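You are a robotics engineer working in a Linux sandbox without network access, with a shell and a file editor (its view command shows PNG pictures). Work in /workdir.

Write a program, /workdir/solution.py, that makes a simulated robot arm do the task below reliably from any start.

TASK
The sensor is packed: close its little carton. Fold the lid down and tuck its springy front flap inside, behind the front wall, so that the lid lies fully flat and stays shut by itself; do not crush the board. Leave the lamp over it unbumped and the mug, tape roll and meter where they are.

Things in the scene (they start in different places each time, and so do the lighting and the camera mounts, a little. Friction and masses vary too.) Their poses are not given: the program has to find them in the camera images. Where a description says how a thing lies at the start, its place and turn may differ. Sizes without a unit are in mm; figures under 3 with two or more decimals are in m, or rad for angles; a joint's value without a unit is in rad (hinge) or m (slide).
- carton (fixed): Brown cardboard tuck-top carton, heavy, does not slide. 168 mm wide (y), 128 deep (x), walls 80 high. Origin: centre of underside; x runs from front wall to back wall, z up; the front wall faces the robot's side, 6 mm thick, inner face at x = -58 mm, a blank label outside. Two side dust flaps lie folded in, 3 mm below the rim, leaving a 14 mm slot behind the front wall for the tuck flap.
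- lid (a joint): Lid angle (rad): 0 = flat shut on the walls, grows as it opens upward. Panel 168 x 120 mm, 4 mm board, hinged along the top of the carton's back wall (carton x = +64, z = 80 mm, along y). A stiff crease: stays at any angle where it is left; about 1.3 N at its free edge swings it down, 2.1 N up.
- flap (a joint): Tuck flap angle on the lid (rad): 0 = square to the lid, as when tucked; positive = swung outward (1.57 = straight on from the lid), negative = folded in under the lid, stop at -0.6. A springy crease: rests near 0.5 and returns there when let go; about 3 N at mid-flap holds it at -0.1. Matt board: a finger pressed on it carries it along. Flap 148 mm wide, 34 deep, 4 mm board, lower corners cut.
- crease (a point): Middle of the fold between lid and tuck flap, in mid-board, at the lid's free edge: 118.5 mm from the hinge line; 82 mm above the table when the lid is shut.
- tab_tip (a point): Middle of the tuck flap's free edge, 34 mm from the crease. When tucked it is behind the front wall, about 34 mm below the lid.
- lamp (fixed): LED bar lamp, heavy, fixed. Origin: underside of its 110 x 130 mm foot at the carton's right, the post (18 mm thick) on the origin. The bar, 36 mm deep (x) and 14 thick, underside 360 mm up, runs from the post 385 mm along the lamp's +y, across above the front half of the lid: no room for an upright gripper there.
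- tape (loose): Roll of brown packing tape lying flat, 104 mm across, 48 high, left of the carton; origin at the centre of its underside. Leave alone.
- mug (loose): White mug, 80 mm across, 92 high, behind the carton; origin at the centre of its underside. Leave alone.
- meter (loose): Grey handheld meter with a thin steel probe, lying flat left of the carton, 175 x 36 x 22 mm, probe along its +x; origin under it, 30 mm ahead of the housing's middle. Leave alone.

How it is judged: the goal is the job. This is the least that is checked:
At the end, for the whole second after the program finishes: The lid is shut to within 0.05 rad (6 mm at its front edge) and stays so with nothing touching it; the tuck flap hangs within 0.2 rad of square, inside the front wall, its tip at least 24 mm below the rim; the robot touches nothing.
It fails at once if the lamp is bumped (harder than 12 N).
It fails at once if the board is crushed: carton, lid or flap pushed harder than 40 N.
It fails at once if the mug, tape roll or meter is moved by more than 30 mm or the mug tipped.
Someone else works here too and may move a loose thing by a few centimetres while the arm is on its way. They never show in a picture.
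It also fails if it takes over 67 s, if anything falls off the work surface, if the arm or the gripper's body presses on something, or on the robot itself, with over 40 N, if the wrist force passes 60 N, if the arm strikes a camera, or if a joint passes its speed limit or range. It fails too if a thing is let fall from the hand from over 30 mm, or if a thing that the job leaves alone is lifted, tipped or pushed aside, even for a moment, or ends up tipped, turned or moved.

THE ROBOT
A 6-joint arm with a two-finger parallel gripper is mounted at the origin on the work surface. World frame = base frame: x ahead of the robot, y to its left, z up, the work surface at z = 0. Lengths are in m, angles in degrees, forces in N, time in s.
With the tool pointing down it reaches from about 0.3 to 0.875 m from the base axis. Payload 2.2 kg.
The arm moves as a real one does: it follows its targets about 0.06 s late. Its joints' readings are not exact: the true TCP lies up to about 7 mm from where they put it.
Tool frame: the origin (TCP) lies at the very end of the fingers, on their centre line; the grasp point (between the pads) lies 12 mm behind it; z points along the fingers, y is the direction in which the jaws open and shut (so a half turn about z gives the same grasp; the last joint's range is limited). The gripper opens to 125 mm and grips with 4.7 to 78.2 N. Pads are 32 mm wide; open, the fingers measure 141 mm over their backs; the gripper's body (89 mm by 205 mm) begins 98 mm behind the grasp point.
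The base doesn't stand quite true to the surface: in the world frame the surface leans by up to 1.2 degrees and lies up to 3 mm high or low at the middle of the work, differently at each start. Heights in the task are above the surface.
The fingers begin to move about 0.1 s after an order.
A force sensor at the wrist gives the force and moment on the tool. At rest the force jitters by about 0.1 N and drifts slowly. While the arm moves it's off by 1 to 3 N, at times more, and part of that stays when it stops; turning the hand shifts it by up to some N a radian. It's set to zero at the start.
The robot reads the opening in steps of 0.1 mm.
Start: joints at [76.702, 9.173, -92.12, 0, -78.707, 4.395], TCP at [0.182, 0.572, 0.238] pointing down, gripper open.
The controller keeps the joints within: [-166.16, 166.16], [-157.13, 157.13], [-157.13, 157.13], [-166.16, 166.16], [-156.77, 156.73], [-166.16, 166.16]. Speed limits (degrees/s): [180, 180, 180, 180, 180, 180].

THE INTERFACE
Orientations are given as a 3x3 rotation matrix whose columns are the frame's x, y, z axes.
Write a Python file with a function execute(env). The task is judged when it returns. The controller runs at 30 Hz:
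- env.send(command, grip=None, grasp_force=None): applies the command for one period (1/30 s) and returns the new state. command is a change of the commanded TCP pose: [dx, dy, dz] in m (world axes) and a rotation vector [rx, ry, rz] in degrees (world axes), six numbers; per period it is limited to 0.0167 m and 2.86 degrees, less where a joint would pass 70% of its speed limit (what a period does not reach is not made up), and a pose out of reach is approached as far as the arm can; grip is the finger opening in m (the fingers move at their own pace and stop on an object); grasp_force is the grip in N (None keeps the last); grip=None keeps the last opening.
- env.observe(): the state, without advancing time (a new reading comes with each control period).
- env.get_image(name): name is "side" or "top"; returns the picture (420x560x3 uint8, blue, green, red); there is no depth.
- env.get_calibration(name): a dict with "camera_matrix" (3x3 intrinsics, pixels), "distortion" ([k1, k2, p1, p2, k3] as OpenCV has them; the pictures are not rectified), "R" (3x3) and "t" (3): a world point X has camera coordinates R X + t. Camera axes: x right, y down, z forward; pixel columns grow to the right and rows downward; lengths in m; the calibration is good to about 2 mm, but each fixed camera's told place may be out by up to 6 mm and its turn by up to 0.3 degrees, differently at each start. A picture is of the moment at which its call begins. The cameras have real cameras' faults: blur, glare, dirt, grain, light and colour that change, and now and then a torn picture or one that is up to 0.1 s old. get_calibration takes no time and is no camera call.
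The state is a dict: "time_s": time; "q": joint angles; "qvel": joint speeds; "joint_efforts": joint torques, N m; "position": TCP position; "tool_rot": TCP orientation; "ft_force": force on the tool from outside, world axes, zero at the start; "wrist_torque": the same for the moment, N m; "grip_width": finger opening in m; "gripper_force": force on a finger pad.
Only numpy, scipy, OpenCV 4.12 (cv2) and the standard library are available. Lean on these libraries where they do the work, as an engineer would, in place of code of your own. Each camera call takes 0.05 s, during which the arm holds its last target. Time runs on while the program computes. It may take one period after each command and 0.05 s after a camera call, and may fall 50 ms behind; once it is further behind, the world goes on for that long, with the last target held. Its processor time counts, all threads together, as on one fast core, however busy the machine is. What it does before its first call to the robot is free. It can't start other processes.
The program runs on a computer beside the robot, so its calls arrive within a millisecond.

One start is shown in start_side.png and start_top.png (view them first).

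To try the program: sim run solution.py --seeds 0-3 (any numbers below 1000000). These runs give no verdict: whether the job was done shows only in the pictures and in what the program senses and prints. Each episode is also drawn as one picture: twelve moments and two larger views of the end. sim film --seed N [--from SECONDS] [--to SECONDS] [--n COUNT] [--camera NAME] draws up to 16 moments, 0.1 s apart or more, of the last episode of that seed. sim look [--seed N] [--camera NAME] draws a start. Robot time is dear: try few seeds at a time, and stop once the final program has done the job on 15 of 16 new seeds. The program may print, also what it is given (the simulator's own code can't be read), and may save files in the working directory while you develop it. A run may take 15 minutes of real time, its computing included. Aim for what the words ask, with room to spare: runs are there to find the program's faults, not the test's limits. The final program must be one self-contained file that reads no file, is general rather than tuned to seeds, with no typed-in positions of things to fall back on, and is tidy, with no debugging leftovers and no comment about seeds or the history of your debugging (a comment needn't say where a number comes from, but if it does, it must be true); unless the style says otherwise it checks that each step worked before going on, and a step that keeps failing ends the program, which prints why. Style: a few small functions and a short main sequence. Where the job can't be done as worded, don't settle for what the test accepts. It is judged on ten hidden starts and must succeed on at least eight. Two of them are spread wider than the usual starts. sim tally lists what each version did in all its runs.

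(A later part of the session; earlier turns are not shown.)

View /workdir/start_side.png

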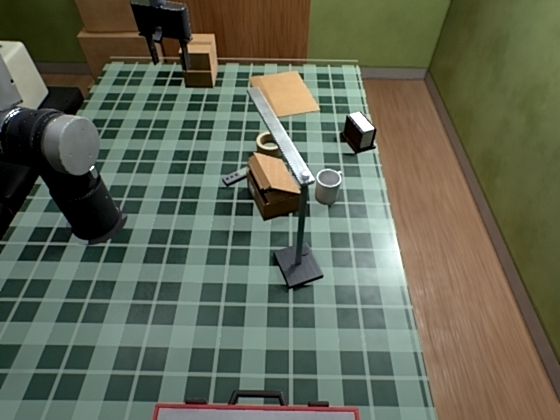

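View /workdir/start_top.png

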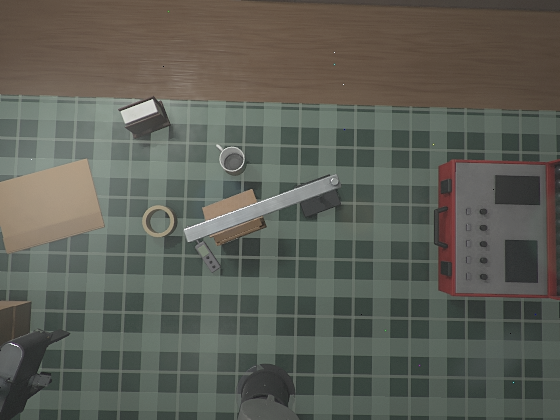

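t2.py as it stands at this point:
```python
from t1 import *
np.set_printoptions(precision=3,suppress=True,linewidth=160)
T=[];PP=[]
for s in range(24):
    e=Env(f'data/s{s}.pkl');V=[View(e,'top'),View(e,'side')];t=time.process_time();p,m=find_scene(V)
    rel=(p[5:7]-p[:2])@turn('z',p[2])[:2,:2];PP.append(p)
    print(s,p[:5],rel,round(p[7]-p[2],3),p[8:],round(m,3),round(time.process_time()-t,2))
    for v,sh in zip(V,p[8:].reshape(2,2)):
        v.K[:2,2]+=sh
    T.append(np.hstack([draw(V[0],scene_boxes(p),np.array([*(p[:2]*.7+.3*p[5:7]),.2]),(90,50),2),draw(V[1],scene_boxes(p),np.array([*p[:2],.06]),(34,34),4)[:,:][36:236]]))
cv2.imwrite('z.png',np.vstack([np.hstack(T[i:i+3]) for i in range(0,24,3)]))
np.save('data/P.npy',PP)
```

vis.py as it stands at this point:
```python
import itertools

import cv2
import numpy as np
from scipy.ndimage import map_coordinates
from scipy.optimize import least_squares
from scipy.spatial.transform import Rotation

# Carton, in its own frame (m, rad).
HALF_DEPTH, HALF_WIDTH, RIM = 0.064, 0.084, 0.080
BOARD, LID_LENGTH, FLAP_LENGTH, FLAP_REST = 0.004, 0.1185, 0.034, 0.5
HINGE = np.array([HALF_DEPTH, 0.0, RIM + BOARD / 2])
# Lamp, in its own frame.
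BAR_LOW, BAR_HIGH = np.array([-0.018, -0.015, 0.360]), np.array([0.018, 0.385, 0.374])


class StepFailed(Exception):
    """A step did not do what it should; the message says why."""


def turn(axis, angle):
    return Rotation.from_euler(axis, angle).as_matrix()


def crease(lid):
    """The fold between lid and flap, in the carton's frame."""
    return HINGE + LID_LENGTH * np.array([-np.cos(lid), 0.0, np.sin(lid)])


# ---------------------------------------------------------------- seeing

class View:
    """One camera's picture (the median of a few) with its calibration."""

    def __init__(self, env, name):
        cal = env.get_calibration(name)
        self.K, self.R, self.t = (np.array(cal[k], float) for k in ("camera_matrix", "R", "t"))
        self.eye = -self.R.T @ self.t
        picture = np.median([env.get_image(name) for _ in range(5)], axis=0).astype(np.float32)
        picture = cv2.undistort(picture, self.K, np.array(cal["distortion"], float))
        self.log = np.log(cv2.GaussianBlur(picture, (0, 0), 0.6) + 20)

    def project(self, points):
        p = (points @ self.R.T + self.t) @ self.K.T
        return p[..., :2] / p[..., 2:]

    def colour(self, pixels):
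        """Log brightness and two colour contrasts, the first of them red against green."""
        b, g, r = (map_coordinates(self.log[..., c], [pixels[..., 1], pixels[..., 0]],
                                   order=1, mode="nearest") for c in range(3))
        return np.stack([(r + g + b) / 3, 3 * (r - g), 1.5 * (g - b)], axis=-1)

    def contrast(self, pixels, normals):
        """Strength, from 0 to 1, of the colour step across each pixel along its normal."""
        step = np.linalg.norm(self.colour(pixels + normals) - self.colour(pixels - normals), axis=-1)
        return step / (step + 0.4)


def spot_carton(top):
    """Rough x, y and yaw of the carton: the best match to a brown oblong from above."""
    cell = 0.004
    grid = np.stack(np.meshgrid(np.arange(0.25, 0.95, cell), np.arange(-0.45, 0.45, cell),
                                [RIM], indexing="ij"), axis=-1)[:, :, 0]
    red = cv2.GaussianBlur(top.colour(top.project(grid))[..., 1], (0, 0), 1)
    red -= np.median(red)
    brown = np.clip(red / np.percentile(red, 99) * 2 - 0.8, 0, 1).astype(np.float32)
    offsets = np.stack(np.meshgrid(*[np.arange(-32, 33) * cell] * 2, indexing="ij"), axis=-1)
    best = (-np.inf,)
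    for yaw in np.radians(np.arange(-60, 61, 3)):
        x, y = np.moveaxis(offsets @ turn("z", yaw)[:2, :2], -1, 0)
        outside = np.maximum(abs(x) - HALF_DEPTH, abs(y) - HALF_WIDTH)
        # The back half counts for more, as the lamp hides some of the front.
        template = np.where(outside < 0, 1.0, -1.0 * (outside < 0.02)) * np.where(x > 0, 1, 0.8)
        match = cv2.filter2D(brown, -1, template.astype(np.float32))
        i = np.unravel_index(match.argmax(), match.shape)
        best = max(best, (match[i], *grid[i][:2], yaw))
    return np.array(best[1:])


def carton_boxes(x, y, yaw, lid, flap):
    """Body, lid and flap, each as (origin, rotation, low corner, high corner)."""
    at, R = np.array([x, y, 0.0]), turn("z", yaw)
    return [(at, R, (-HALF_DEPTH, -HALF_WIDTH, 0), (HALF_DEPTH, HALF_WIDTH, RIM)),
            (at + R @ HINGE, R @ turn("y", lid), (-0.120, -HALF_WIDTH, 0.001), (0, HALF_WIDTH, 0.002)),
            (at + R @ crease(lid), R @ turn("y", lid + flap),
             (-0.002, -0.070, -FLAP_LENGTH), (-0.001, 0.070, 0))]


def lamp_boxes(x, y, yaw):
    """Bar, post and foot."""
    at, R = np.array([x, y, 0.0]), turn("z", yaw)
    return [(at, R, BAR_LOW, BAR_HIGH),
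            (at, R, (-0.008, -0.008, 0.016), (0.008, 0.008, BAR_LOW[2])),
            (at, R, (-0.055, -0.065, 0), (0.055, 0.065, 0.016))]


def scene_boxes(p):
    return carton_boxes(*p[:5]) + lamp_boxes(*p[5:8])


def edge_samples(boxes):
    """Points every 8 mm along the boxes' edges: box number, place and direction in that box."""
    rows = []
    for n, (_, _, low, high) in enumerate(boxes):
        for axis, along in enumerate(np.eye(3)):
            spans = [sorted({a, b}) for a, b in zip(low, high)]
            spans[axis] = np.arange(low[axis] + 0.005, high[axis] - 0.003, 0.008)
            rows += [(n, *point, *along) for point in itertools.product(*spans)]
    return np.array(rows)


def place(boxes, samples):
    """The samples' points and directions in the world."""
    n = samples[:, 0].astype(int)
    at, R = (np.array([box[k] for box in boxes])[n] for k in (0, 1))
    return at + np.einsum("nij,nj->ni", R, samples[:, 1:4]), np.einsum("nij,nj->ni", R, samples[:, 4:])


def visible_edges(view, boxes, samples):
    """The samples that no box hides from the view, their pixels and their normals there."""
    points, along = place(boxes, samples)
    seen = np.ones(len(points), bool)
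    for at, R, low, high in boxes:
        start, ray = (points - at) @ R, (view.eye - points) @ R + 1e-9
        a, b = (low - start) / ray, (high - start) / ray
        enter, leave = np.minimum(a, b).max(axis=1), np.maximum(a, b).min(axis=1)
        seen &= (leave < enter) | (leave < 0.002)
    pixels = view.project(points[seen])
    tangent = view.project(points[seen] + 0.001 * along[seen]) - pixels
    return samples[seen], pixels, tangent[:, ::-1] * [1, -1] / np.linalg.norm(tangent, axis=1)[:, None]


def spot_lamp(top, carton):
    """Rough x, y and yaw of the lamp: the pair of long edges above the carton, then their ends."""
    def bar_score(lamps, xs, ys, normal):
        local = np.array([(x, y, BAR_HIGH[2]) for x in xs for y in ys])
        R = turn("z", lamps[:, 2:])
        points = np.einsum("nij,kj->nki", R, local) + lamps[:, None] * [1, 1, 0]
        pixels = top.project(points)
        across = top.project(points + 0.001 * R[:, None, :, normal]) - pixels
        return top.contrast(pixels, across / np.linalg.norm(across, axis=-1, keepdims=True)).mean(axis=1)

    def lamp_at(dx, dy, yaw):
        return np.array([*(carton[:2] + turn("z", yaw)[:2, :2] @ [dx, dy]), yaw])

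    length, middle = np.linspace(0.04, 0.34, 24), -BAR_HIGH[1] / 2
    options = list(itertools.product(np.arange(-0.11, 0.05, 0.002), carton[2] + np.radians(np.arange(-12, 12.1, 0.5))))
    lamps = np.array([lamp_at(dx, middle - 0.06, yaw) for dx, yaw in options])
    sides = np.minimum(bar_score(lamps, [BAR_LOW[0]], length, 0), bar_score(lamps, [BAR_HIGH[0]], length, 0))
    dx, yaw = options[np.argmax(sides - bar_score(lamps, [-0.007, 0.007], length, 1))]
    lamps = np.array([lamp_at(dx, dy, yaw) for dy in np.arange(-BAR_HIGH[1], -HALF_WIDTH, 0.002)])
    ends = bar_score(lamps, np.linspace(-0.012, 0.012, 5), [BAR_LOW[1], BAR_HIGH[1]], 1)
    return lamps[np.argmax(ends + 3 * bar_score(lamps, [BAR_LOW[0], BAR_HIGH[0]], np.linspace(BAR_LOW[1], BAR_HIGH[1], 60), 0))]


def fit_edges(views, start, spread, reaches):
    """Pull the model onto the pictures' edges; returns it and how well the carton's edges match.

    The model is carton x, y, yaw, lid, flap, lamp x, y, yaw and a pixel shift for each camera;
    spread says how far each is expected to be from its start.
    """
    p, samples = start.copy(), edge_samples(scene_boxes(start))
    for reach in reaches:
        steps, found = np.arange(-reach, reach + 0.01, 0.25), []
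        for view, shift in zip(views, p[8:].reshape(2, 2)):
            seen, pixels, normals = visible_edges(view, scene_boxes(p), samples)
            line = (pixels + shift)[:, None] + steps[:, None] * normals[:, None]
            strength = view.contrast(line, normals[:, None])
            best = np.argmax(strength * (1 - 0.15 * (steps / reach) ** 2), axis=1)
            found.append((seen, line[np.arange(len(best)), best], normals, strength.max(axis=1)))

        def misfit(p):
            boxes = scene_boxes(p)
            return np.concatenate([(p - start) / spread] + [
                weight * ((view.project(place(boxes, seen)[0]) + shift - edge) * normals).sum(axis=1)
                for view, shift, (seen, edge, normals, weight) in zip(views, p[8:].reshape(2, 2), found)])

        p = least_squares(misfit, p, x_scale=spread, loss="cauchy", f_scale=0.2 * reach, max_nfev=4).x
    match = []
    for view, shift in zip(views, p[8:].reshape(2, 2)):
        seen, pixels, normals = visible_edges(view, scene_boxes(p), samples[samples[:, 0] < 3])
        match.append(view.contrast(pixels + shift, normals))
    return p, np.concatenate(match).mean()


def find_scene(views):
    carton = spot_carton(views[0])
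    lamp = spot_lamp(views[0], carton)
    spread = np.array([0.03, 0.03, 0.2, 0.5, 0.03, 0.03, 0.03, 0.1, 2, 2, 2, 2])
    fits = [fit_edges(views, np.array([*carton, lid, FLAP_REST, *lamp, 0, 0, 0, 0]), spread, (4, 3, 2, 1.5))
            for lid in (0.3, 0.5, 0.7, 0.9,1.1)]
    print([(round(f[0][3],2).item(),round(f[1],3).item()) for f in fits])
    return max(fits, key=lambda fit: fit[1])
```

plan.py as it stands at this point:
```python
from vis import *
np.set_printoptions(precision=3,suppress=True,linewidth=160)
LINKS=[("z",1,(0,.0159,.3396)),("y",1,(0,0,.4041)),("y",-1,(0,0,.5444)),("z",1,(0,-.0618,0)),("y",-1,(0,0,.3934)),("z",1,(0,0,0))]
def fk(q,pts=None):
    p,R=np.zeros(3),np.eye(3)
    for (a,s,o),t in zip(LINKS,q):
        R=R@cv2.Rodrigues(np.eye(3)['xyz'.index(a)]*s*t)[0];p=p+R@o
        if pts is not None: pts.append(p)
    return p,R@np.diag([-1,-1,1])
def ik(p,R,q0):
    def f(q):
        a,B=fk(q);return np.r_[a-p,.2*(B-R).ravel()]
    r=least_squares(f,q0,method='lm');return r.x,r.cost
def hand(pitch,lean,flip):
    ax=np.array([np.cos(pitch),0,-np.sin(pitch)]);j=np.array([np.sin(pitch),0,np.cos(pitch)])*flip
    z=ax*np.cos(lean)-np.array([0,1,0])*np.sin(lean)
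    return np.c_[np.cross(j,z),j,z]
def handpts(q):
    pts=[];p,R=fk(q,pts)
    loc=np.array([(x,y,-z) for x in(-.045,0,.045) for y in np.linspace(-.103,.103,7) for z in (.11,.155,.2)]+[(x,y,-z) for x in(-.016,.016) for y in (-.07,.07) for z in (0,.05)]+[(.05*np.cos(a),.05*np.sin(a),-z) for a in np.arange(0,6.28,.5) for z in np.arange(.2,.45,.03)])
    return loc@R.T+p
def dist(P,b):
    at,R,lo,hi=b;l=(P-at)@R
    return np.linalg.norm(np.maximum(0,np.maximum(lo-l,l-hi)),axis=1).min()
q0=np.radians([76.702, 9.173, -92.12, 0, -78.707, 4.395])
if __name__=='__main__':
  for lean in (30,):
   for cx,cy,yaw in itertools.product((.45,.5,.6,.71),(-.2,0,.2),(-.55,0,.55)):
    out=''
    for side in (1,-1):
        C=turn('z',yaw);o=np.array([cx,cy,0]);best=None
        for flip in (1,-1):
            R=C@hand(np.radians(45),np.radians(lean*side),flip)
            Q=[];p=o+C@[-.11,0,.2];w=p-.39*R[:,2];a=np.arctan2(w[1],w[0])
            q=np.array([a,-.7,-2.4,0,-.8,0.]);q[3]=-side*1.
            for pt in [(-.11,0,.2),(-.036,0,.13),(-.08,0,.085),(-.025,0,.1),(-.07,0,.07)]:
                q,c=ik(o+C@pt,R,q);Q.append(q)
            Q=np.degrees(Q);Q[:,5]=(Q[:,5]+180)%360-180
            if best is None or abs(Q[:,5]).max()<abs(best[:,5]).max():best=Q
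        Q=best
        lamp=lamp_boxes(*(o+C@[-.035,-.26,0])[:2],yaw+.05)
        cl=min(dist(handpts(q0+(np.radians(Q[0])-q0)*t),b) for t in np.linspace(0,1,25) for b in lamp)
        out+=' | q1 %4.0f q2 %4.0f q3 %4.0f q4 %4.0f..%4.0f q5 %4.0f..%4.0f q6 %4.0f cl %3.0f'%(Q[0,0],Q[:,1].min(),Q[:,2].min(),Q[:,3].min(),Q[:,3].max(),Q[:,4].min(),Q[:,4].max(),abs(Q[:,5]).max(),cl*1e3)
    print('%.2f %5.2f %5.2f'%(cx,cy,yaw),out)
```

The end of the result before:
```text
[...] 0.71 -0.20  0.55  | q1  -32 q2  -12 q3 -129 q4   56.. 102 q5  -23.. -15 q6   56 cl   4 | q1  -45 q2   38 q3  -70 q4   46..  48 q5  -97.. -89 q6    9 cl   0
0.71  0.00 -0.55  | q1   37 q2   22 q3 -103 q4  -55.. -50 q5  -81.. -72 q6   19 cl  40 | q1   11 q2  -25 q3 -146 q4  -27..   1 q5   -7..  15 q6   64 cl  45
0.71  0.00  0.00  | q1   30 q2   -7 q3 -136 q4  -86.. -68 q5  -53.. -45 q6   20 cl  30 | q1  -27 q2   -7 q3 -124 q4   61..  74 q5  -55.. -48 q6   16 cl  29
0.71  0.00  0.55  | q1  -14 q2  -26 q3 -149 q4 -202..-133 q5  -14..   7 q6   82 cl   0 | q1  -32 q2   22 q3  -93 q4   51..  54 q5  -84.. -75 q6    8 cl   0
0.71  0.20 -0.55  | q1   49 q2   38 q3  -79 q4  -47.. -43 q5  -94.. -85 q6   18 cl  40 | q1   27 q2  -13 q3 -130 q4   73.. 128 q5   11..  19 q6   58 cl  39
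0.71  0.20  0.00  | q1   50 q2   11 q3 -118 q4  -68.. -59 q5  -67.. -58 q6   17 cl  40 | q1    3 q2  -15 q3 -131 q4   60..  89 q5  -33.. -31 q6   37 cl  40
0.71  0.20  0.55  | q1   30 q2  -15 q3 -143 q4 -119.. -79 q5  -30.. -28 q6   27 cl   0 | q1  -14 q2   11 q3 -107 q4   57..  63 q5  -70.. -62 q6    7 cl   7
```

```bash
cd /workdir; python3 - <<'E'
s=open('vis.py').read()
s=s[:s.index('def fit_edges')]
s+='''def fit_edges(views, start):
    """Pull the model onto the pictures' edges; returns it and how much of the carton it explains.

    The model is carton x, y, yaw, lid, flap, lamp x, y, yaw and a pixel shift for each camera.
    """
    spread = np.array([0.05, 0.05, 0.2, 0.5, 0.02, 0.05, 0.05, 0.2, 3, 3, 3, 3])
    p, samples = start.copy(), edge_samples(scene_boxes(start))
    for reach in (4, 3, 2, 2, 1.5):
        steps, found = np.arange(-reach, reach + 0.01, 0.25), []
        for view, shift in zip(views, p[8:].reshape(2, 2)):
            seen, pixels, normals = visible_edges(view, scene_boxes(p), samples)
            line = (pixels + shift)[:, None] + steps[:, None] * normals[:, None]
            strength = view.contrast(line, normals[:, None])
            best = np.argmax(strength * (1 - 0.15 * (steps / reach) ** 2), axis=1)
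            weight = strength.max(axis=1) / np.hypot(1, 2 * steps[best] / reach)
            found.append((seen, line[np.arange(len(best)), best], normals * weight[:, None]))

        def misfit(p):
            boxes = scene_boxes(p)
            return np.concatenate([(p - start) / spread] + [
                ((view.project(place(boxes, seen)[0]) + shift - edge) * normals).sum(axis=1)
                for view, shift, (seen, edge, normals) in zip(views, p[8:].reshape(2, 2), found)])

        p = least_squares(misfit, p, x_scale=spread, max_nfev=3).x
    match = []
    for view, shift in zip(views, p[8:].reshape(2, 2)):
        _, pixels, normals = visible_edges(view, scene_boxes(p), samples[samples[:, 0] < 3])
        match.append(view.contrast(pixels + shift, normals))
    return p, np.concatenate(match).mean()


def find_scene(views):
    carton = spot_carton(views[0])
    lamp = spot_lamp(views[0], carton)
    fits = [fit_edges(views, np.array([*carton, lid, FLAP_REST, *lamp, 0, 0, 0, 0]))
            for lid in (0.45, 0.6, 0.75, 0.9)]
    print([(round(f[0][3],2).item(),round(float(f[1]),3)) for f in fits],carton)
    return max(fits, key=lambda fit: fit[1])
'''
open('vis.py','w').write(s)
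E
OMP_NUM_THREADS=1 python3 t2.py
```

View /workdir/z.png

```text
[(0.58, 0.552), (0.59, 0.552), (0.59, 0.553), (0.6, 0.552)] [ 0.514 -0.026 -0.419]
0 [ 0.523 -0.024 -0.407  0.588  0.493] [-0.02  -0.261] 0.029 [ 0.759  2.371 -4.688  0.642] 0.553 1.3
[(0.55, 0.534), (0.57, 0.487), (0.64, 0.425), (0.94, 0.439)] [0.534 0.098 0.367]
1 [0.553 0.089 0.361 0.549 0.497] [-0.024 -0.27 ] -0.006 [-1.63   5.433 -4.333  1.614] 0.534 1.26
[(0.5, 0.462), (0.51, 0.467), (0.69, 0.435), (0.73, 0.427)] [ 0.578  0.034 -0.314]
2 [ 0.585  0.036 -0.346  0.507  0.498] [-0.022 -0.265] -0.043 [ 1.191  1.298 -1.752  0.577] 0.467 1.29
[(0.52, 0.479), (0.7, 0.504), (0.7, 0.501), (0.92, 0.488)] [ 0.65  -0.058  0.052]
3 [ 0.634 -0.053  0.065  0.704  0.505] [-0.031 -0.271] -0.029 [ 1.857 -4.735  5.781  2.478] 0.504 1.28
[(0.61, 0.447), (0.64, 0.469), (0.8, 0.472), (0.8, 0.467)] [ 0.622 -0.014 -0.367]
4 [ 0.634 -0.006 -0.35   0.795  0.499] [-0.022 -0.268] -0.041 [ 2.668  3.404 -4.459  2.382] 0.472 1.25
[(0.44, 0.532), (0.44, 0.536), (0.46, 0.536), (0.94, 0.361)] [ 0.558  0.146 -0.157]
5 [ 0.565  0.137 -0.199  0.444  0.498] [-0.029 -0.273] -0.035 [-3.218  1.596 -1.976 -2.748] 0.536 1.26
[(0.61, 0.555), (0.62, 0.558), (0.63, 0.558), (0.65, 0.556)] [ 0.502 -0.13  -0.105]
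6 [ 0.516 -0.12  -0.102  0.626  0.509] [-0.017 -0.269] -0.023 [ 3.183  3.963 -3.28   0.411] 0.558 1.28
[(0.64, 0.466), (0.66, 0.475), (0.69, 0.481), (0.72, 0.477)] [ 0.522  0.102 -0.262]
7 [ 0.514  0.101 -0.238  0.687  0.499] [-0.029 -0.265] 0.053 [ 0.668 -1.013  1.498 -0.951] 0.481 1.26
[(0.7, 0.511), (0.7, 0.512), (0.7, 0.512), (0.9, 0.472)] [0.494 0.066 0.262]
8 [0.496 0.074 0.233 0.702 0.503] [-0.015 -0.273] -0.015 [ 2.998  0.921 -1.511  3.524] 0.512 1.27
[(0.46, 0.307), (0.66, 0.459), (0.71, 0.42), (1.01, 0.453)] [0.638 0.042 0.262]
9 [0.638 0.044 0.209 0.655 0.502] [-0.007 -0.263] 0.085 [ 0.276 -0.583 -1.453  0.693] 0.459 1.28
[(0.13, 0.392), (0.68, 0.41), (0.76, 0.455), (0.76, 0.455)] [ 0.63  -0.126 -0.314]
10 [ 0.64  -0.125 -0.289  0.765  0.5  ] [-0.025 -0.275] 0.035 [ 0.263  1.902 -3.017 -2.224] 0.455 1.3
[(0.64, 0.455), (0.65, 0.455), (0.65, 0.456), (0.68, 0.456)] [ 0.482 -0.006 -0.367]
11 [ 0.481 -0.    -0.384  0.677  0.5  ] [-0.036 -0.262] -0.055 [ 0.649 -0.247  2.179  1.077] 0.456 1.3
[(0.5, 0.558), (0.51, 0.559), (0.57, 0.528), (1.05, 0.416)] [ 0.638  0.13  -0.262]
12 [ 0.627  0.135 -0.27   0.51   0.49 ] [-0.027 -0.274] -0.04 [ 1.604 -4.273  1.833  0.764] 0.559 1.28
[(0.6, 0.561), (0.6, 0.561), (0.61, 0.56), (0.86, 0.438)] [ 0.558  0.082 -0.209]
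13 [ 0.566  0.08  -0.216  0.602  0.495] [-0.03  -0.262] -0.049 [-0.589  2.297 -4.866 -0.85 ] 0.561 1.27
[(0.54, 0.575), (0.54, 0.574), (0.8, 0.41), (0.91, 0.502)] [0.534 0.034 0.314]
14 [0.529 0.036 0.301 0.542 0.495] [-0.022 -0.268] 0.031 [ 0.411 -1.697  1.791  2.308] 0.575 1.22
[(0.29, 0.426), (0.77, 0.489), (0.77, 0.489), (0.77, 0.488)] [ 0.626 -0.002 -0.367]
15 [ 0.631 -0.003 -0.392  0.765  0.496] [-0.019 -0.276] -0.008 [-1.021  1.42  -2.094  0.75 ] 0.489 1.28
[(0.52, 0.594), (0.53, 0.594), (0.53, 0.594), (0.67, 0.485)] [ 0.546 -0.018 -0.157]
16 [ 0.55  -0.016 -0.138  0.525  0.499] [-0.02  -0.281] 0.054 [ 1.21   1.454 -0.269  0.294] 0.594 1.27
[(0.5, 0.514), (0.52, 0.526), (0.56, 0.514), (0.82, 0.418)] [ 0.602 -0.074 -0.105]
17 [ 0.606 -0.078 -0.108  0.519  0.502] [-0.032 -0.27 ] 0.017 [-1.697  0.791  0.356  0.732] 0.526 1.24
[(0.62, 0.485), (0.62, 0.483), (0.62, 0.481), (0.96, 0.373)] [ 0.614  0.106 -0.314]
18 [ 0.604  0.104 -0.346  0.621  0.498] [-0.017 -0.268] 0.011 [-0.392 -2.755  2.301 -2.748] 0.485 1.25
[(0.71, 0.513), (0.72, 0.515), (0.78, 0.568), (0.78, 0.568)] [ 0.654  0.098 -0.367]
19 [ 0.65   0.094 -0.361  0.775  0.5  ] [-0.032 -0.263] 0.007 [-0.627 -0.99   0.326  0.347] 0.568 1.28
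[(0.49, 0.593), (0.49, 0.593), (0.51, 0.593), (0.77, 0.541)] [ 0.598 -0.018  0.052]
20 [ 0.591 -0.001  0.019  0.489  0.491] [-0.026 -0.278] 0.068 [ 4.334 -2.465  3.481  4.006] 0.593 1.2
[(0.55, 0.458), (0.56, 0.46), (0.8, 0.359), (0.97, 0.357)] [ 0.658  0.002 -0.314]
21 [ 0.668  0.003 -0.336  0.564  0.5  ] [-0.025 -0.257] -0.058 [ 0.926  3.199 -6.187  3.18 ] 0.46 1.3
[(0.63, 0.531), (0.64, 0.534), (0.76, 0.521), (0.78, 0.532)] [ 0.506 -0.19   0.105]
22 [ 0.511 -0.183  0.141  0.636  0.5  ] [-0.03  -0.261] 0.028 [ 1.62   3.025 -3.65   0.324] 0.534 1.26
[(0.56, 0.435), (0.67, 0.512), (0.74, 0.526), (0.74, 0.52)] [ 0.642  0.026 -0.314]
23 [ 0.643  0.029 -0.309  0.738  0.504] [-0.028 -0.258] -0.038 [ 2.008 -0.071 -2.646  1.128] 0.526 1.28
```

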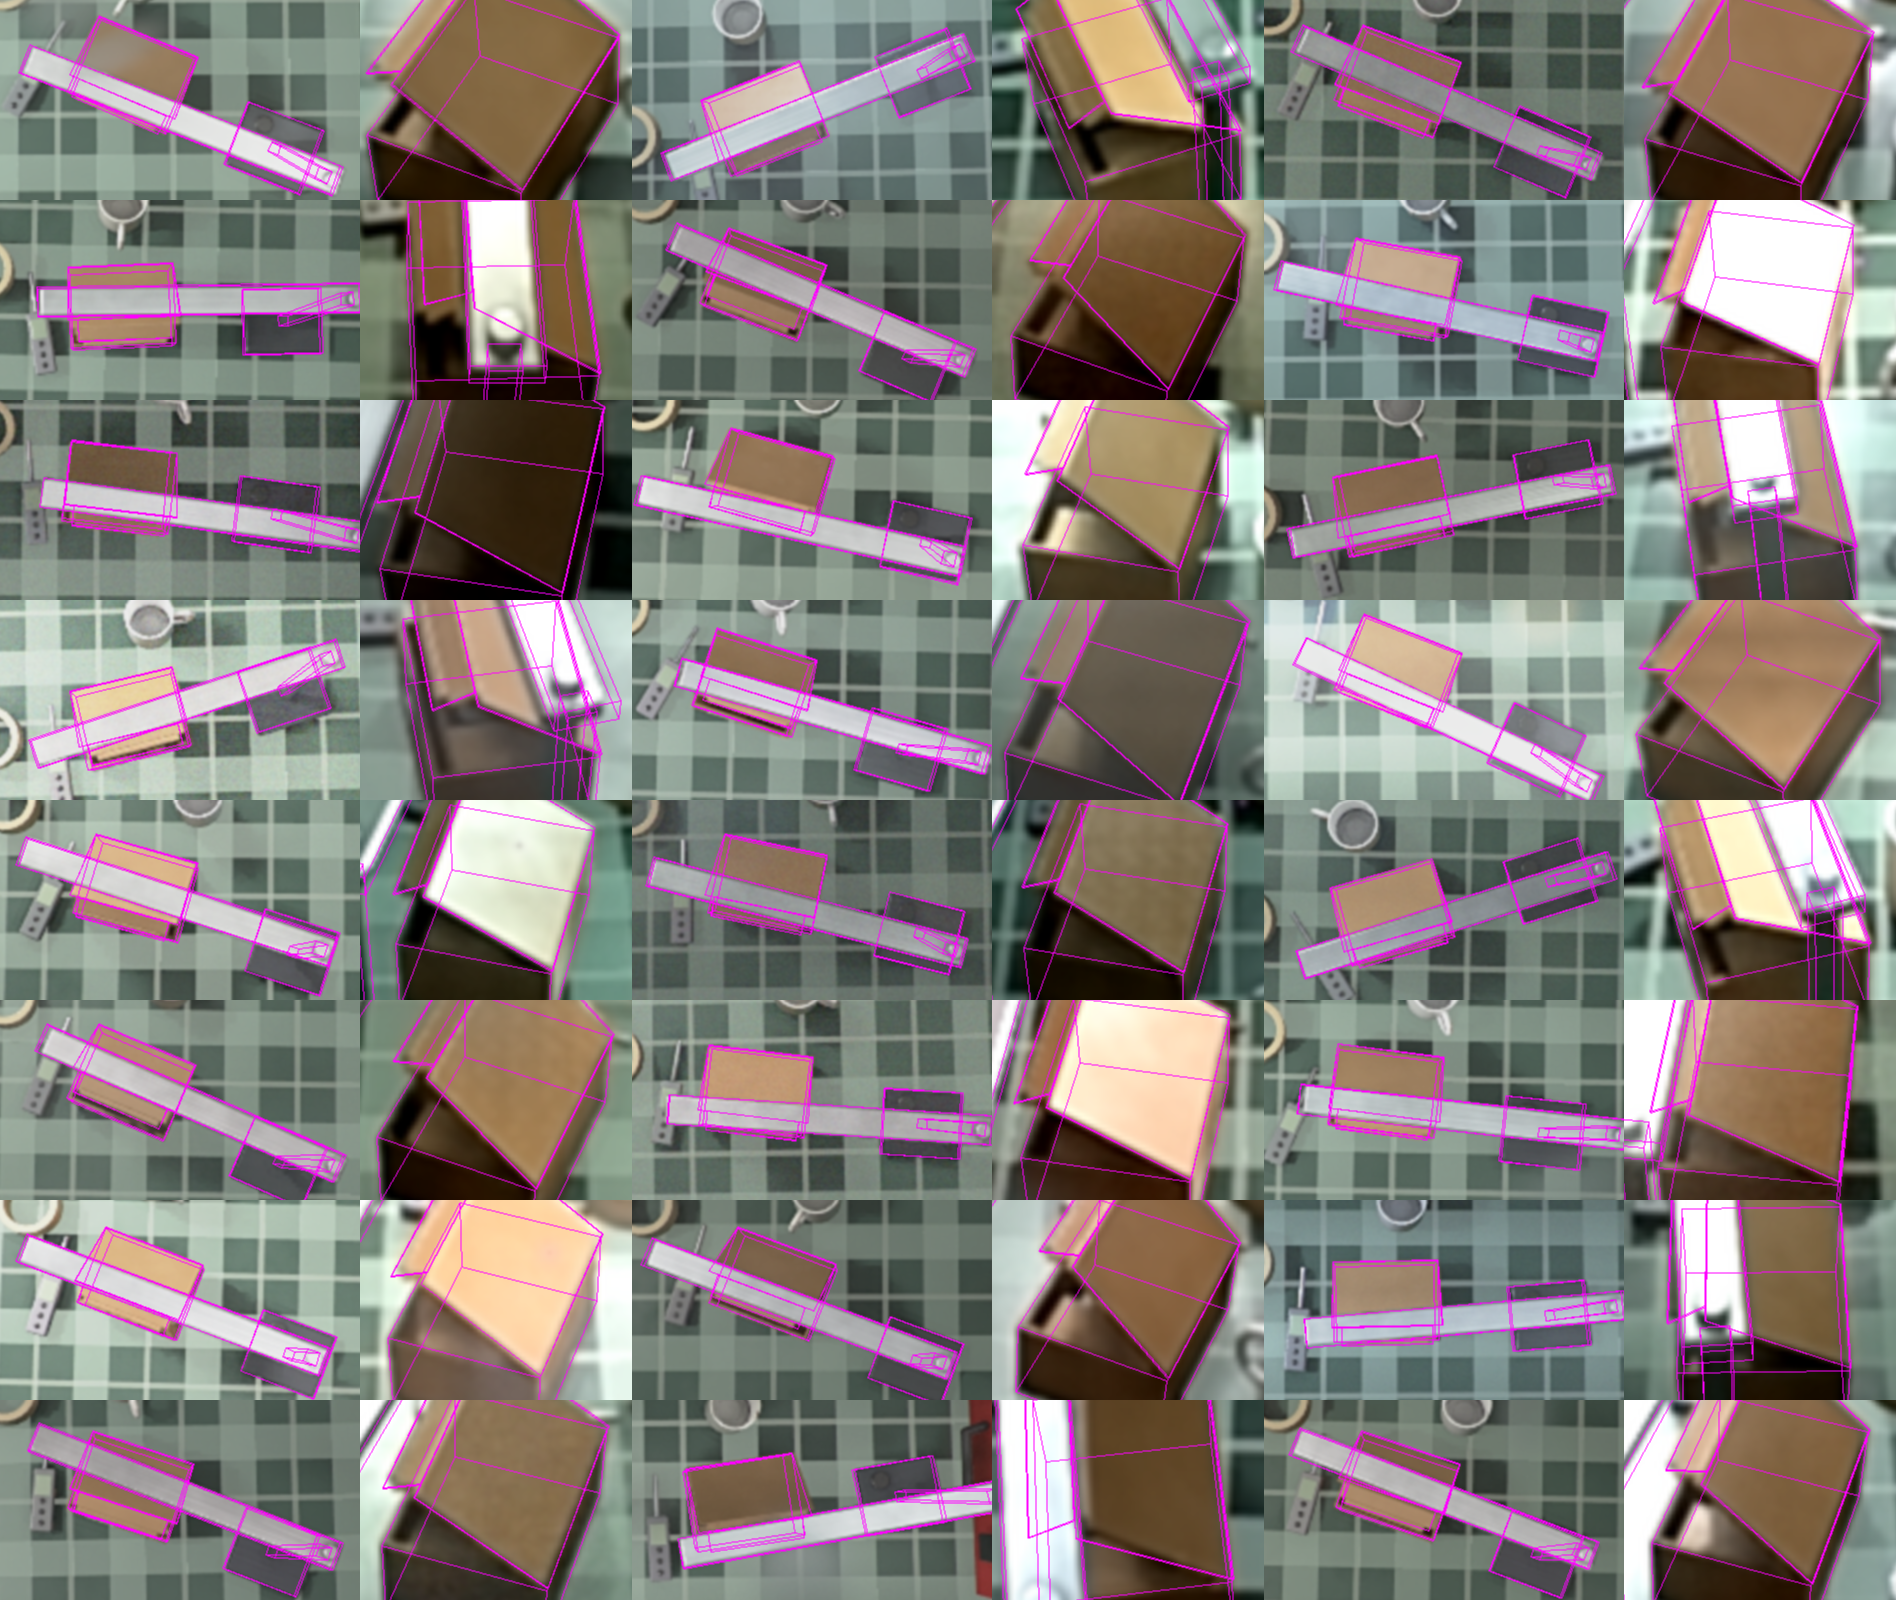

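```bash
cd /workdir; python3 - <<'E'
s=open('vis.py').read()
s=s[:s.index('def find_scene')]
s='''"""Close a tuck-top carton that stands under a lamp.

The two cameras give the carton's place. The hand then works tilted, to stay under the lamp, with
one finger above the other: the upper finger swings the lid down, the lower one feels for the front
wall and then holds the flap over the slot while both descend, and the upper one presses the lid shut.
"""
'''+s
s=s.replace('''

class StepFailed''','''# Hand.
RATE = 30
TOOL_LENGTH = 0.393                      # wrist centre to TCP
PAD_WIDTH, FINGER_THICKNESS, BODY_HALF_WIDTH = 0.032, 0.008, 0.1025
PITCH = np.radians(45)                   # of the fingers below level, seen along the hinge
LEAN = np.radians(35)                    # to one side, which keeps the wrist away from the base
FORWARD = np.array([np.cos(PITCH), 0.0, -np.sin(PITCH)])
ACROSS = np.array([np.sin(PITCH), 0.0, np.cos(PITCH)])     # from the lower finger to the upper
X, Z = np.array([1.0, 0.0, 0.0]), np.array([0.0, 0.0, 1.0])
UPPER, LOWER = 1, -1
WIDE, TUCK_GAP, PRESS_GAP = 0.125, 0.021, 0.055            # jaw openings
# The job.
LID_HIGH, LID_READY = 1.05, 0.40         # the lid is swept from the one angle down to the other
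TUCK_X = -0.052                          # a fingertip here holds the flap's edge over the slot
PRESS_X = -0.035


class StepFailed''')
s+='''def find_carton(env):
    """x, y and yaw of the carton, checked against both pictures and for room under the lamp."""
    for _ in range(3):
        views = [View(env, "top"), View(env, "side")]
        carton = spot_carton(views[0])
        lamp = spot_lamp(views[0], carton)
        p, match = max((fit_edges(views, np.array([*carton, lid, FLAP_REST, *lamp, 0, 0, 0, 0]))
                        for lid in (0.45, 0.6, 0.75, 0.9)), key=lambda fit: fit[1])
        if match > 0.33:
            break
    else:
        raise StepFailed("no carton found in the pictures")
    on_bar = np.array([[BAR_LOW[0], y, BAR_LOW[2]] for y in (BAR_LOW[1], BAR_HIGH[1])])
    ends = (on_bar @ turn("z", p[7]).T + [*(p[5:7] - p[:2]), 0]) @ turn("z", p[2])
    bar = np.array([np.interp(0, ends[:, 1], ends[:, 0]), 0, BAR_LOW[2]])
    room = (bar - on_lid(LID_HIGH)) @ ACROSS - (BODY_HALF_WIDTH - WIDE / 2)
    print(f"carton at {p[0]:.3f}, {p[1]:.3f}, yaw {p[2]:.2f}, lid {p[3]:.2f}, "
          f"edge match {match:.2f}, room under the lamp {1000 * room:.0f} mm")
    if room < 0.005:
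        raise StepFailed("no room for the hand under the lamp")
    return p[:3]


# ---------------------------------------------------------------- moving

class Hand:
    """Moves the tilted hand. Places are those of a fingertip's leading corner, in the carton's frame."""

    def __init__(self, env, x, y, yaw):
        self.env, self.gap = env, WIDE
        self.origin, self.frame = np.array([x, y, 0.0]), turn("z", yaw)
        side = 1 if yaw - np.arctan2(y, x) < -0.08 else -1
        along = FORWARD * np.cos(LEAN) - np.array([0, side, 0]) * np.sin(LEAN)
        jaw = side * ACROSS
        self.rotation = self.frame @ np.column_stack([np.cross(jaw, along), jaw, along])

    def corner(self, finger):
        return finger * self.gap / 2 * ACROSS + PAD_WIDTH / 2 * np.sin(LEAN) * FORWARD

    def tcp_for(self, finger, place):
        return self.origin + self.frame @ (place - self.corner(finger))

    def where(self, finger):
        return (self.env.observe()["position"] - self.origin) @ self.frame + self.corner(finger)

    def force(self):
        return self.env.observe()["ft_force"] @ self.frame

    def send(self, shift=(0, 0, 0), spin=(0, 0, 0)):
        self.env.send(np.r_[shift, np.degrees(spin)], grip=self.gap, grasp_force=60)

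    def rest(self, seconds):
        """Hold still; returns the mean force of the last few readings."""
        forces = []
        for _ in range(round(seconds * RATE)):
            self.send()
            forces.append(self.force())
        return np.mean(forces[-3:], axis=0)

    def follow(self, pose_at, seconds, limit):
        """Run smoothly along pose_at(0..1), a TCP position and rotation, unless something resists."""
        steps, zero = int(np.ceil(seconds * RATE)), self.force()
        last_p, last_R = pose_at(0.0)
        for share in (1 - np.cos(np.pi * np.arange(1, steps + 1) / steps)) / 2:
            p, R = pose_at(share)
            self.send(p - last_p, Rotation.from_matrix(R @ last_R.T).as_rotvec())
            last_p, last_R = p, R
            if np.linalg.norm(self.force() - zero) > limit:
                raise StepFailed("the hand met something in its way")
        self.rest(0.17)
        if np.linalg.norm(self.env.observe()["position"] - last_p) > 0.012:
            raise StepFailed("the arm could not reach its goal")

    def go(self, finger, *places, speed=0.10):
        """Take a fingertip through the places."""
        state = self.env.observe()
        path = np.array([state["position"]] + [self.tcp_for(finger, place) for place in places])
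        run = np.r_[0, np.cumsum(np.linalg.norm(np.diff(path, axis=0), axis=1))]
        spin = Slerp([0, 1], Rotation.from_matrix([state["tool_rot"], self.rotation]))
        self.follow(lambda s: (np.array([np.interp(s * run[-1], run, c) for c in path.T]), spin(s).as_matrix()),
                    0.3 + run[-1] / speed, limit=20)

    def swing(self, position, rotation, seconds):
        """A long move, with the wrist travelling round the base rather than across it."""
        state = self.env.observe()
        wrists, turns = [], []
        for p, R in ((state["position"], state["tool_rot"]), (position, rotation)):
            x, y, z = p - TOOL_LENGTH * R[:, 2]
            wrists.append(np.array([np.hypot(x, y), np.arctan2(y, x), z]))
            turns.append(turn("z", -wrists[-1][1]) @ R)
        spin = Slerp([0, 1], Rotation.from_matrix(turns))

        def pose_at(s):
            radius, bearing, z = wrists[0] + s * (wrists[1] - wrists[0])
            R = turn("z", bearing) @ spin(s).as_matrix()
            return turn("z", bearing) @ [radius, 0, z] + TOOL_LENGTH * R[:, 2], R

        self.follow(pose_at, seconds, limit=30)

    def open(self, gap):
        self.gap = gap
        for _ in range(3 * RATE):
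            self.send()
            if abs(self.env.observe()["grip_width"] - gap) < 0.0007:
                return
        raise StepFailed("the jaws did not reach their opening")

    def feel(self, finger, start, direction, distance, force, speed=0.012):
        """Creep along a line until it resists with the force; returns the place, or None if it never does."""
        self.go(finger, start)
        zero = self.rest(0.2)
        for step in range(int(2 * distance / speed * RATE)):
            here = self.where(finger)
            travel = (here - start) @ direction
            if (zero - self.force()) @ direction > force:
                self.send(self.frame @ direction * -speed * 0.06)
                return here
            if travel > distance or np.linalg.norm(self.force() - zero) > 25:
                break
            drift = here - start - travel * direction
            self.send(self.frame @ (direction * speed / RATE * min(1, (step + 1) / 5) - 0.1 * drift))
        return None


# ---------------------------------------------------------------- the job

def spot(x, z):
    return np.array([x, 0.0, z])


def on_lid(lid):
    """Where the upper finger bears on the lid: on its top, 20 mm behind the crease."""
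    return HINGE + turn("y", lid) @ spot(0.020 - LID_LENGTH, BOARD / 2)


def come_round(hand):
    """Draw the hand in, take it round the base clear of the lamp and tilt it in front of the carton."""
    goal = hand.tcp_for(UPPER, on_lid(LID_HIGH) - 0.09 * X + 0.03 * Z)
    state = hand.env.observe()
    start, wrist = state["position"], goal - TOOL_LENGTH * hand.rotation[:, 2]
    sweep = np.arctan2(wrist[1], wrist[0]) - np.arctan2(start[1], start[0])
    drawn_in = np.r_[0.28 * start[:2] / np.linalg.norm(start[:2]), 0.22]
    hand.swing(drawn_in, state["tool_rot"], 1.6)
    hand.swing(turn("z", sweep) @ drawn_in, turn("z", sweep) @ state["tool_rot"], 0.6 + 1.1 * abs(sweep))
    hand.swing(goal, hand.rotation, 2.8)


def lower_lid(hand):
    """Swing the lid down until the flap hangs a little above the front wall."""
    hand.go(UPPER, on_lid(LID_HIGH))
    hand.go(UPPER, *map(on_lid, np.linspace(LID_HIGH, LID_READY, 8)[1:]), speed=0.05)


def touch_front_wall(hand):
    """Feel for the wall with the lower finger, and correct the carton's place by it."""
    wall = hand.feel(LOWER, spot(-HALF_DEPTH - 0.025, 0.050), X, 0.050, force=5)
    if wall is None:
        raise StepFailed("the front wall is not where the cameras showed it")
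    hand.origin += hand.frame @ X * (wall[0] + HALF_DEPTH)
    print(f"front wall felt {1000 * (wall[0] + HALF_DEPTH):+.1f} mm from where it was expected")
    hand.go(LOWER, spot(-0.130, 0.080))


def tuck_flap(hand):
    """Bring lid and flap down between the fingertips until the lower one lands on the rim.

    Returns the height at which the shut lid's top must then be, or None if it never landed.
    """
    hand.open(TUCK_GAP)
    hand.go(LOWER, spot(-0.090, 0.138))
    landed = hand.feel(LOWER, spot(TUCK_X, 0.138), -Z, 0.070, force=10)
    hand.go(LOWER, hand.where(LOWER) + spot(-0.012, 0.004), speed=0.04)
    hand.go(LOWER, hand.where(LOWER) + spot(-0.020, 0.030))
    return None if landed is None else landed[2] - FINGER_THICKNESS * ACROSS[2] + BOARD


def press_lid(hand, top):
    """Press the lid home; true if it comes to a firm stop at the height of a shut lid."""
    hand.open(PRESS_GAP)
    hand.go(UPPER, spot(PRESS_X - 0.02, top + 0.045))
    stop = hand.feel(UPPER, spot(PRESS_X, top + 0.025), -Z, 0.031, force=12)
    print("top", top, "stop", stop)
    hand.rest(0.3)
    hand.go(UPPER, spot(PRESS_X, top + 0.025))
    return stop is not None and abs(stop[2] - top) < 0.005


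def execute(env):
    try:
        hand = Hand(env, *find_carton(env))
        come_round(hand)
        lower_lid(hand)
        touch_front_wall(hand)
        top = tuck_flap(hand)
        print(press_lid(hand, top))
        hand.go(UPPER, spot(-0.110, 0.160))
    except StepFailed as reason:
        print("Stopped:", reason)
'''
s=s.replace("import Rotation","import Rotation, Slerp")
open('solution.py','w').write(s)
E
cat > transit.py <<'E'
# offline kinematic run of the whole motion: joint ranges, speeds, lamp clearance
import solution as S, numpy as np, itertools, sys
from plan import fk,handpts,dist,q0,lamp_boxes,turn,Rotation,carton_boxes
class Env:
    def __init__(s): s.q=q0.copy(); s.p,s.R=fk(s.q); s.Q=[]; s.g=.125
    def observe(s): return dict(position=s.p,tool_rot=s.R,ft_force=np.zeros(3),grip_width=s.g)
    def send(s,c,grip,grasp_force):
        assert np.linalg.norm(c[:3])<.0167 and np.linalg.norm(c[3:])<2.86,c
        s.g=grip; s.p=s.p+c[:3]; s.R=Rotation.from_rotvec(np.radians(c[3:])).as_matrix()@s.R
        def f(q):
            a,B=fk(q);return np.r_[a-s.p,Rotation.from_matrix(B@s.R.T).as_rotvec()]
        e=f(s.q);J=np.array([(f(s.q+1e-5*d)-e)/1e-5 for d in np.eye(6)]).T
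        s.q=s.q-np.linalg.solve(J,e); s.Q.append(s.q)
def run(a):
    cx,cy,rel=a; yaw=np.clip(rel+np.arctan2(cy,cx),-.55,.55)
    e=Env();h=S.Hand(e,cx,cy,yaw);S.come_round(h);n=len(e.Q);S.lower_lid(h)
    h.go(-1,S.spot(-.089,.05),S.spot(-.064,.05),S.spot(-.13,.08));h.open(.021);h.go(-1,S.spot(-.09,.138),S.spot(-.052,.138),S.spot(-.052,.085),S.spot(-.085,.12));h.open(.055);h.go(1,S.spot(-.035,.084),S.spot(-.035,.11),S.spot(-.11,.16))
    Q=np.array(e.Q);C=turn('z',yaw);lamp=lamp_boxes(*(np.array([cx,cy,0])+C@[-.035,-.26,0])[:2],yaw+.05)
    H=[handpts(q) for q in Q[::3]];cl=[min(dist(P,b) for b in lamp) for P in H]
    cc=min(dist(P,b) for P in H[:n//3] for b in carton_boxes(cx,cy,yaw,.8,.5))
    D=np.degrees(Q)
    return '%.2f %5.2f %5.2f'%(cx,cy,yaw)+f' min {D.min(0).round()} max {D.max(0).round()} v {abs(np.diff(D,axis=0)).max()*30:.0f} lamp {min(cl[:n//3])*1e3:.0f} {min(cl[n//3:])*1e3:.0f} carton {cc*1e3:.0f} rmin {min(np.hypot(*P[:,:2].T).min() for P in H):.2f}'
from multiprocessing import Pool
for r in Pool(4).map(run,itertools.product((.45,.5,.7),(-.2,0,.2),(-1,-.09,-.07,1))):print(r)
E
OMP_NUM_THREADS=1 python3 transit.py
```

```text
0.45 -0.20 -0.55 min [  22.  -41. -150.  -62.  -87.    4.] max [ 82.   9. -92.   0. -66.  27.] v 49 lamp 75 33 carton 46 rmin 0.20
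0.45 -0.20 -0.51 min [  21.  -41. -152.  -64.  -87.    4.] max [ 82.   9. -92.   0. -64.  27.] v 49 lamp 75 33 carton 46 rmin 0.19
0.45 -0.20 -0.49 min [ -80.  -43. -152.   -0.  -87.  -11.] max [ 82.   9. -92.  67. -62.  14.] v 68 lamp 81 39 carton 46 rmin 0.15
0.45 -0.20  0.55 min [ -63.  -41. -135.   -0. -103.  -26.] max [ 82.  35. -92.  39. -78.   9.] v 66 lamp 10 39 carton 38 rmin 0.23
0.45  0.00 -0.55 min [  46.  -41. -136.  -44.  -91.    4.] max [ 82.  18. -92.   0. -78.  32.] v 49 lamp 75 33 carton 44 rmin 0.23
0.45  0.00 -0.09 min [  51.  -41. -155.  -60.  -87.    4.] max [ 82.   9. -92.   0. -68.  29.] v 49 lamp 75 33 carton 45 rmin 0.16
0.45  0.00 -0.07 min [ -64.  -45. -155.   -0.  -87.  -12.] max [ 82.   9. -92.  63. -65.  11.] v 66 lamp 43 38 carton 45 rmin 0.12
0.45  0.00  0.55 min [ -52.  -41. -135.   -0.  -93.  -23.] max [ 82.  18. -92.  48. -78.   9.] v 65 lamp 1 39 carton 44 rmin 0.23
0.45  0.20 -0.55 min [  59.  -41. -135.  -35. -100.    4.] max [ 82.  35. -92.   0. -78.  34.] v 49 lamp 75 33 carton 38 rmin 0.23
0.45  0.20  0.33 min [  69.  -41. -152.  -64.  -87.    4.] max [ 91.   9. -92.   0. -64.  27.] v 49 lamp 75 32 carton 46 rmin 0.19
0.45  0.20  0.35 min [ -32.  -43. -152.   -0.  -87.  -11.] max [ 82.   9. -92.  67. -62.  14.] v 63 lamp 81 39 carton 46 rmin 0.15
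0.45  0.20  0.55 min [ -31.  -41. -140.   -0.  -87.  -15.] max [ 82.   9. -92.  61. -69.  10.] v 63 lamp 78 36 carton 46 rmin 0.20
0.50 -0.20 -0.55 min [  19.  -41. -144.  -64.  -87.    4.] max [ 82.  10. -92.   0. -65.  26.] v 49 lamp 75 30 carton 46 rmin 0.22
0.50 -0.20 -0.47 min [  18.  -41. -149.  -68.  -87.    4.] max [ 82.   9. -92.   0. -62.  25.] v 49 lamp 75 30 carton 47 rmin 0.21
0.50 -0.20 -0.45 min [ -70.  -41. -148.   -0.  -87.  -10.] max [ 82.   9. -92.  70. -58.  16.] v 67 lamp 81 39 carton 47 rmin 0.19
0.50 -0.20  0.55 min [ -59.  -41. -135.   -0. -102.  -22.] max [ 82.  38. -89.  41. -78.   9.] v 66 lamp 56 39 carton 41 rmin 0.23
0.50  0.00 -0.55 min [  42.  -41. -135.  -47.  -89.    4.] max [ 82.  22. -92.   0. -78.  30.] v 49 lamp 75 30 carton 45 rmin 0.23
0.50  0.00 -0.09 min [  44.  -41. -152.  -65.  -87.    4.] max [ 82.   9. -92.   0. -64.  27.] v 49 lamp 75 30 carton 46 rmin 0.19
0.50  0.00 -0.07 min [ -54.  -42. -152.   -0.  -87.  -11.] max [ 82.   9. -92.  67. -61.  14.] v 65 lamp 81 38 carton 46 rmin 0.16
0.50  0.00  0.55 min [ -48.  -41. -135.   -0.  -91.  -20.] max [ 82.  22. -92.  49. -78.   9.] v 65 lamp 39 39 carton 45 rmin 0.23
0.50  0.20 -0.55 min [  56.  -41. -135.  -37.  -99.    4.] max [ 82.  38. -92.   0. -78.  31.] v 49 lamp 75 30 carton 41 rmin 0.23
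0.50  0.20  0.29 min [  62.  -41. -149.  -68.  -87.    4.] max [ 82.   9. -92.   0. -62.  25.] v 49 lamp 75 30 carton 47 rmin 0.21
0.50  0.20  0.31 min [ -26.  -41. -148.   -0.  -87.  -10.] max [ 82.   9. -92.  70. -58.  16.] v 62 lamp 81 36 carton 47 rmin 0.19
0.50  0.20  0.55 min [ -27.  -41. -136.   -0.  -87.  -13.] max [ 82.  10. -92.  62. -68.  10.] v 62 lamp 81 39 carton 46 rmin 0.22
0.70 -0.20 -0.55 min [  13.  -41. -135.  -65.  -87.    4.] max [ 82.  30. -92.   0. -64.  16.] v 51 lamp 75 30 carton 47 rmin 0.23
0.70 -0.20 -0.37 min [  11.  -41. -136.  -76.  -87.    0.] max [ 82.  23. -92.   0. -55.  17.] v 52 lamp 75 33 carton 47 rmin 0.23
0.70 -0.20 -0.35 min [ -45.  -41. -135.   -0.  -87.   -2.] max [ 82.  18. -92.  76. -50.  19.] v 64 lamp 81 39 carton 47 rmin 0.23
0.70 -0.20  0.55 min [ -47.  -41. -135.   -0. -101.   -8.] max [ 82.  53. -62.  48. -78.   9.] v 64 lamp 81 36 carton 46 rmin 0.23
0.70  0.00 -0.55 min [  30.  -41. -135.  -53.  -87.    4.] max [ 82.  38. -92.   0. -76.  18.] v 49 lamp 75 32 carton 47 rmin 0.23
0.70  0.00 -0.09 min [  28.  -41. -137.  -75.  -87.    1.] max [ 82.  21. -92.   0. -56.  18.] v 49 lamp 75 30 carton 47 rmin 0.23
0.70  0.00 -0.07 min [ -31.  -41. -135.   -0.  -87.   -3.] max [ 82.  15. -92.  76. -51.  19.] v 62 lamp 81 38 carton 47 rmin 0.23
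0.70  0.00  0.55 min [ -35.  -41. -135.   -0.  -88.   -8.] max [ 82.  38. -84.  54. -78.   9.] v 63 lamp 81 38 carton 47 rmin 0.23
0.70  0.20 -0.55 min [  43.  -41. -135.  -45.  -97.    4.] max [ 82.  53. -71.   0. -78.  17.] v 49 lamp 75 33 carton 46 rmin 0.23
0.70  0.20  0.19 min [  43.  -41. -136.  -76.  -87.    0.] max [ 82.  23. -92.   0. -55.  17.] v 49 lamp 75 33 carton 47 rmin 0.23
0.70  0.20  0.21 min [ -13.  -41. -135.   -0.  -87.   -2.] max [ 82.  18. -92.  76. -50.  19.] v 59 lamp 81 39 carton 47 rmin 0.23
0.70  0.20  0.55 min [ -18.  -41. -135.   -0.  -87.   -4.] max [ 82.  30. -92.  62. -68.  10.] v 60 lamp 81 39 carton 47 rmin 0.23
```

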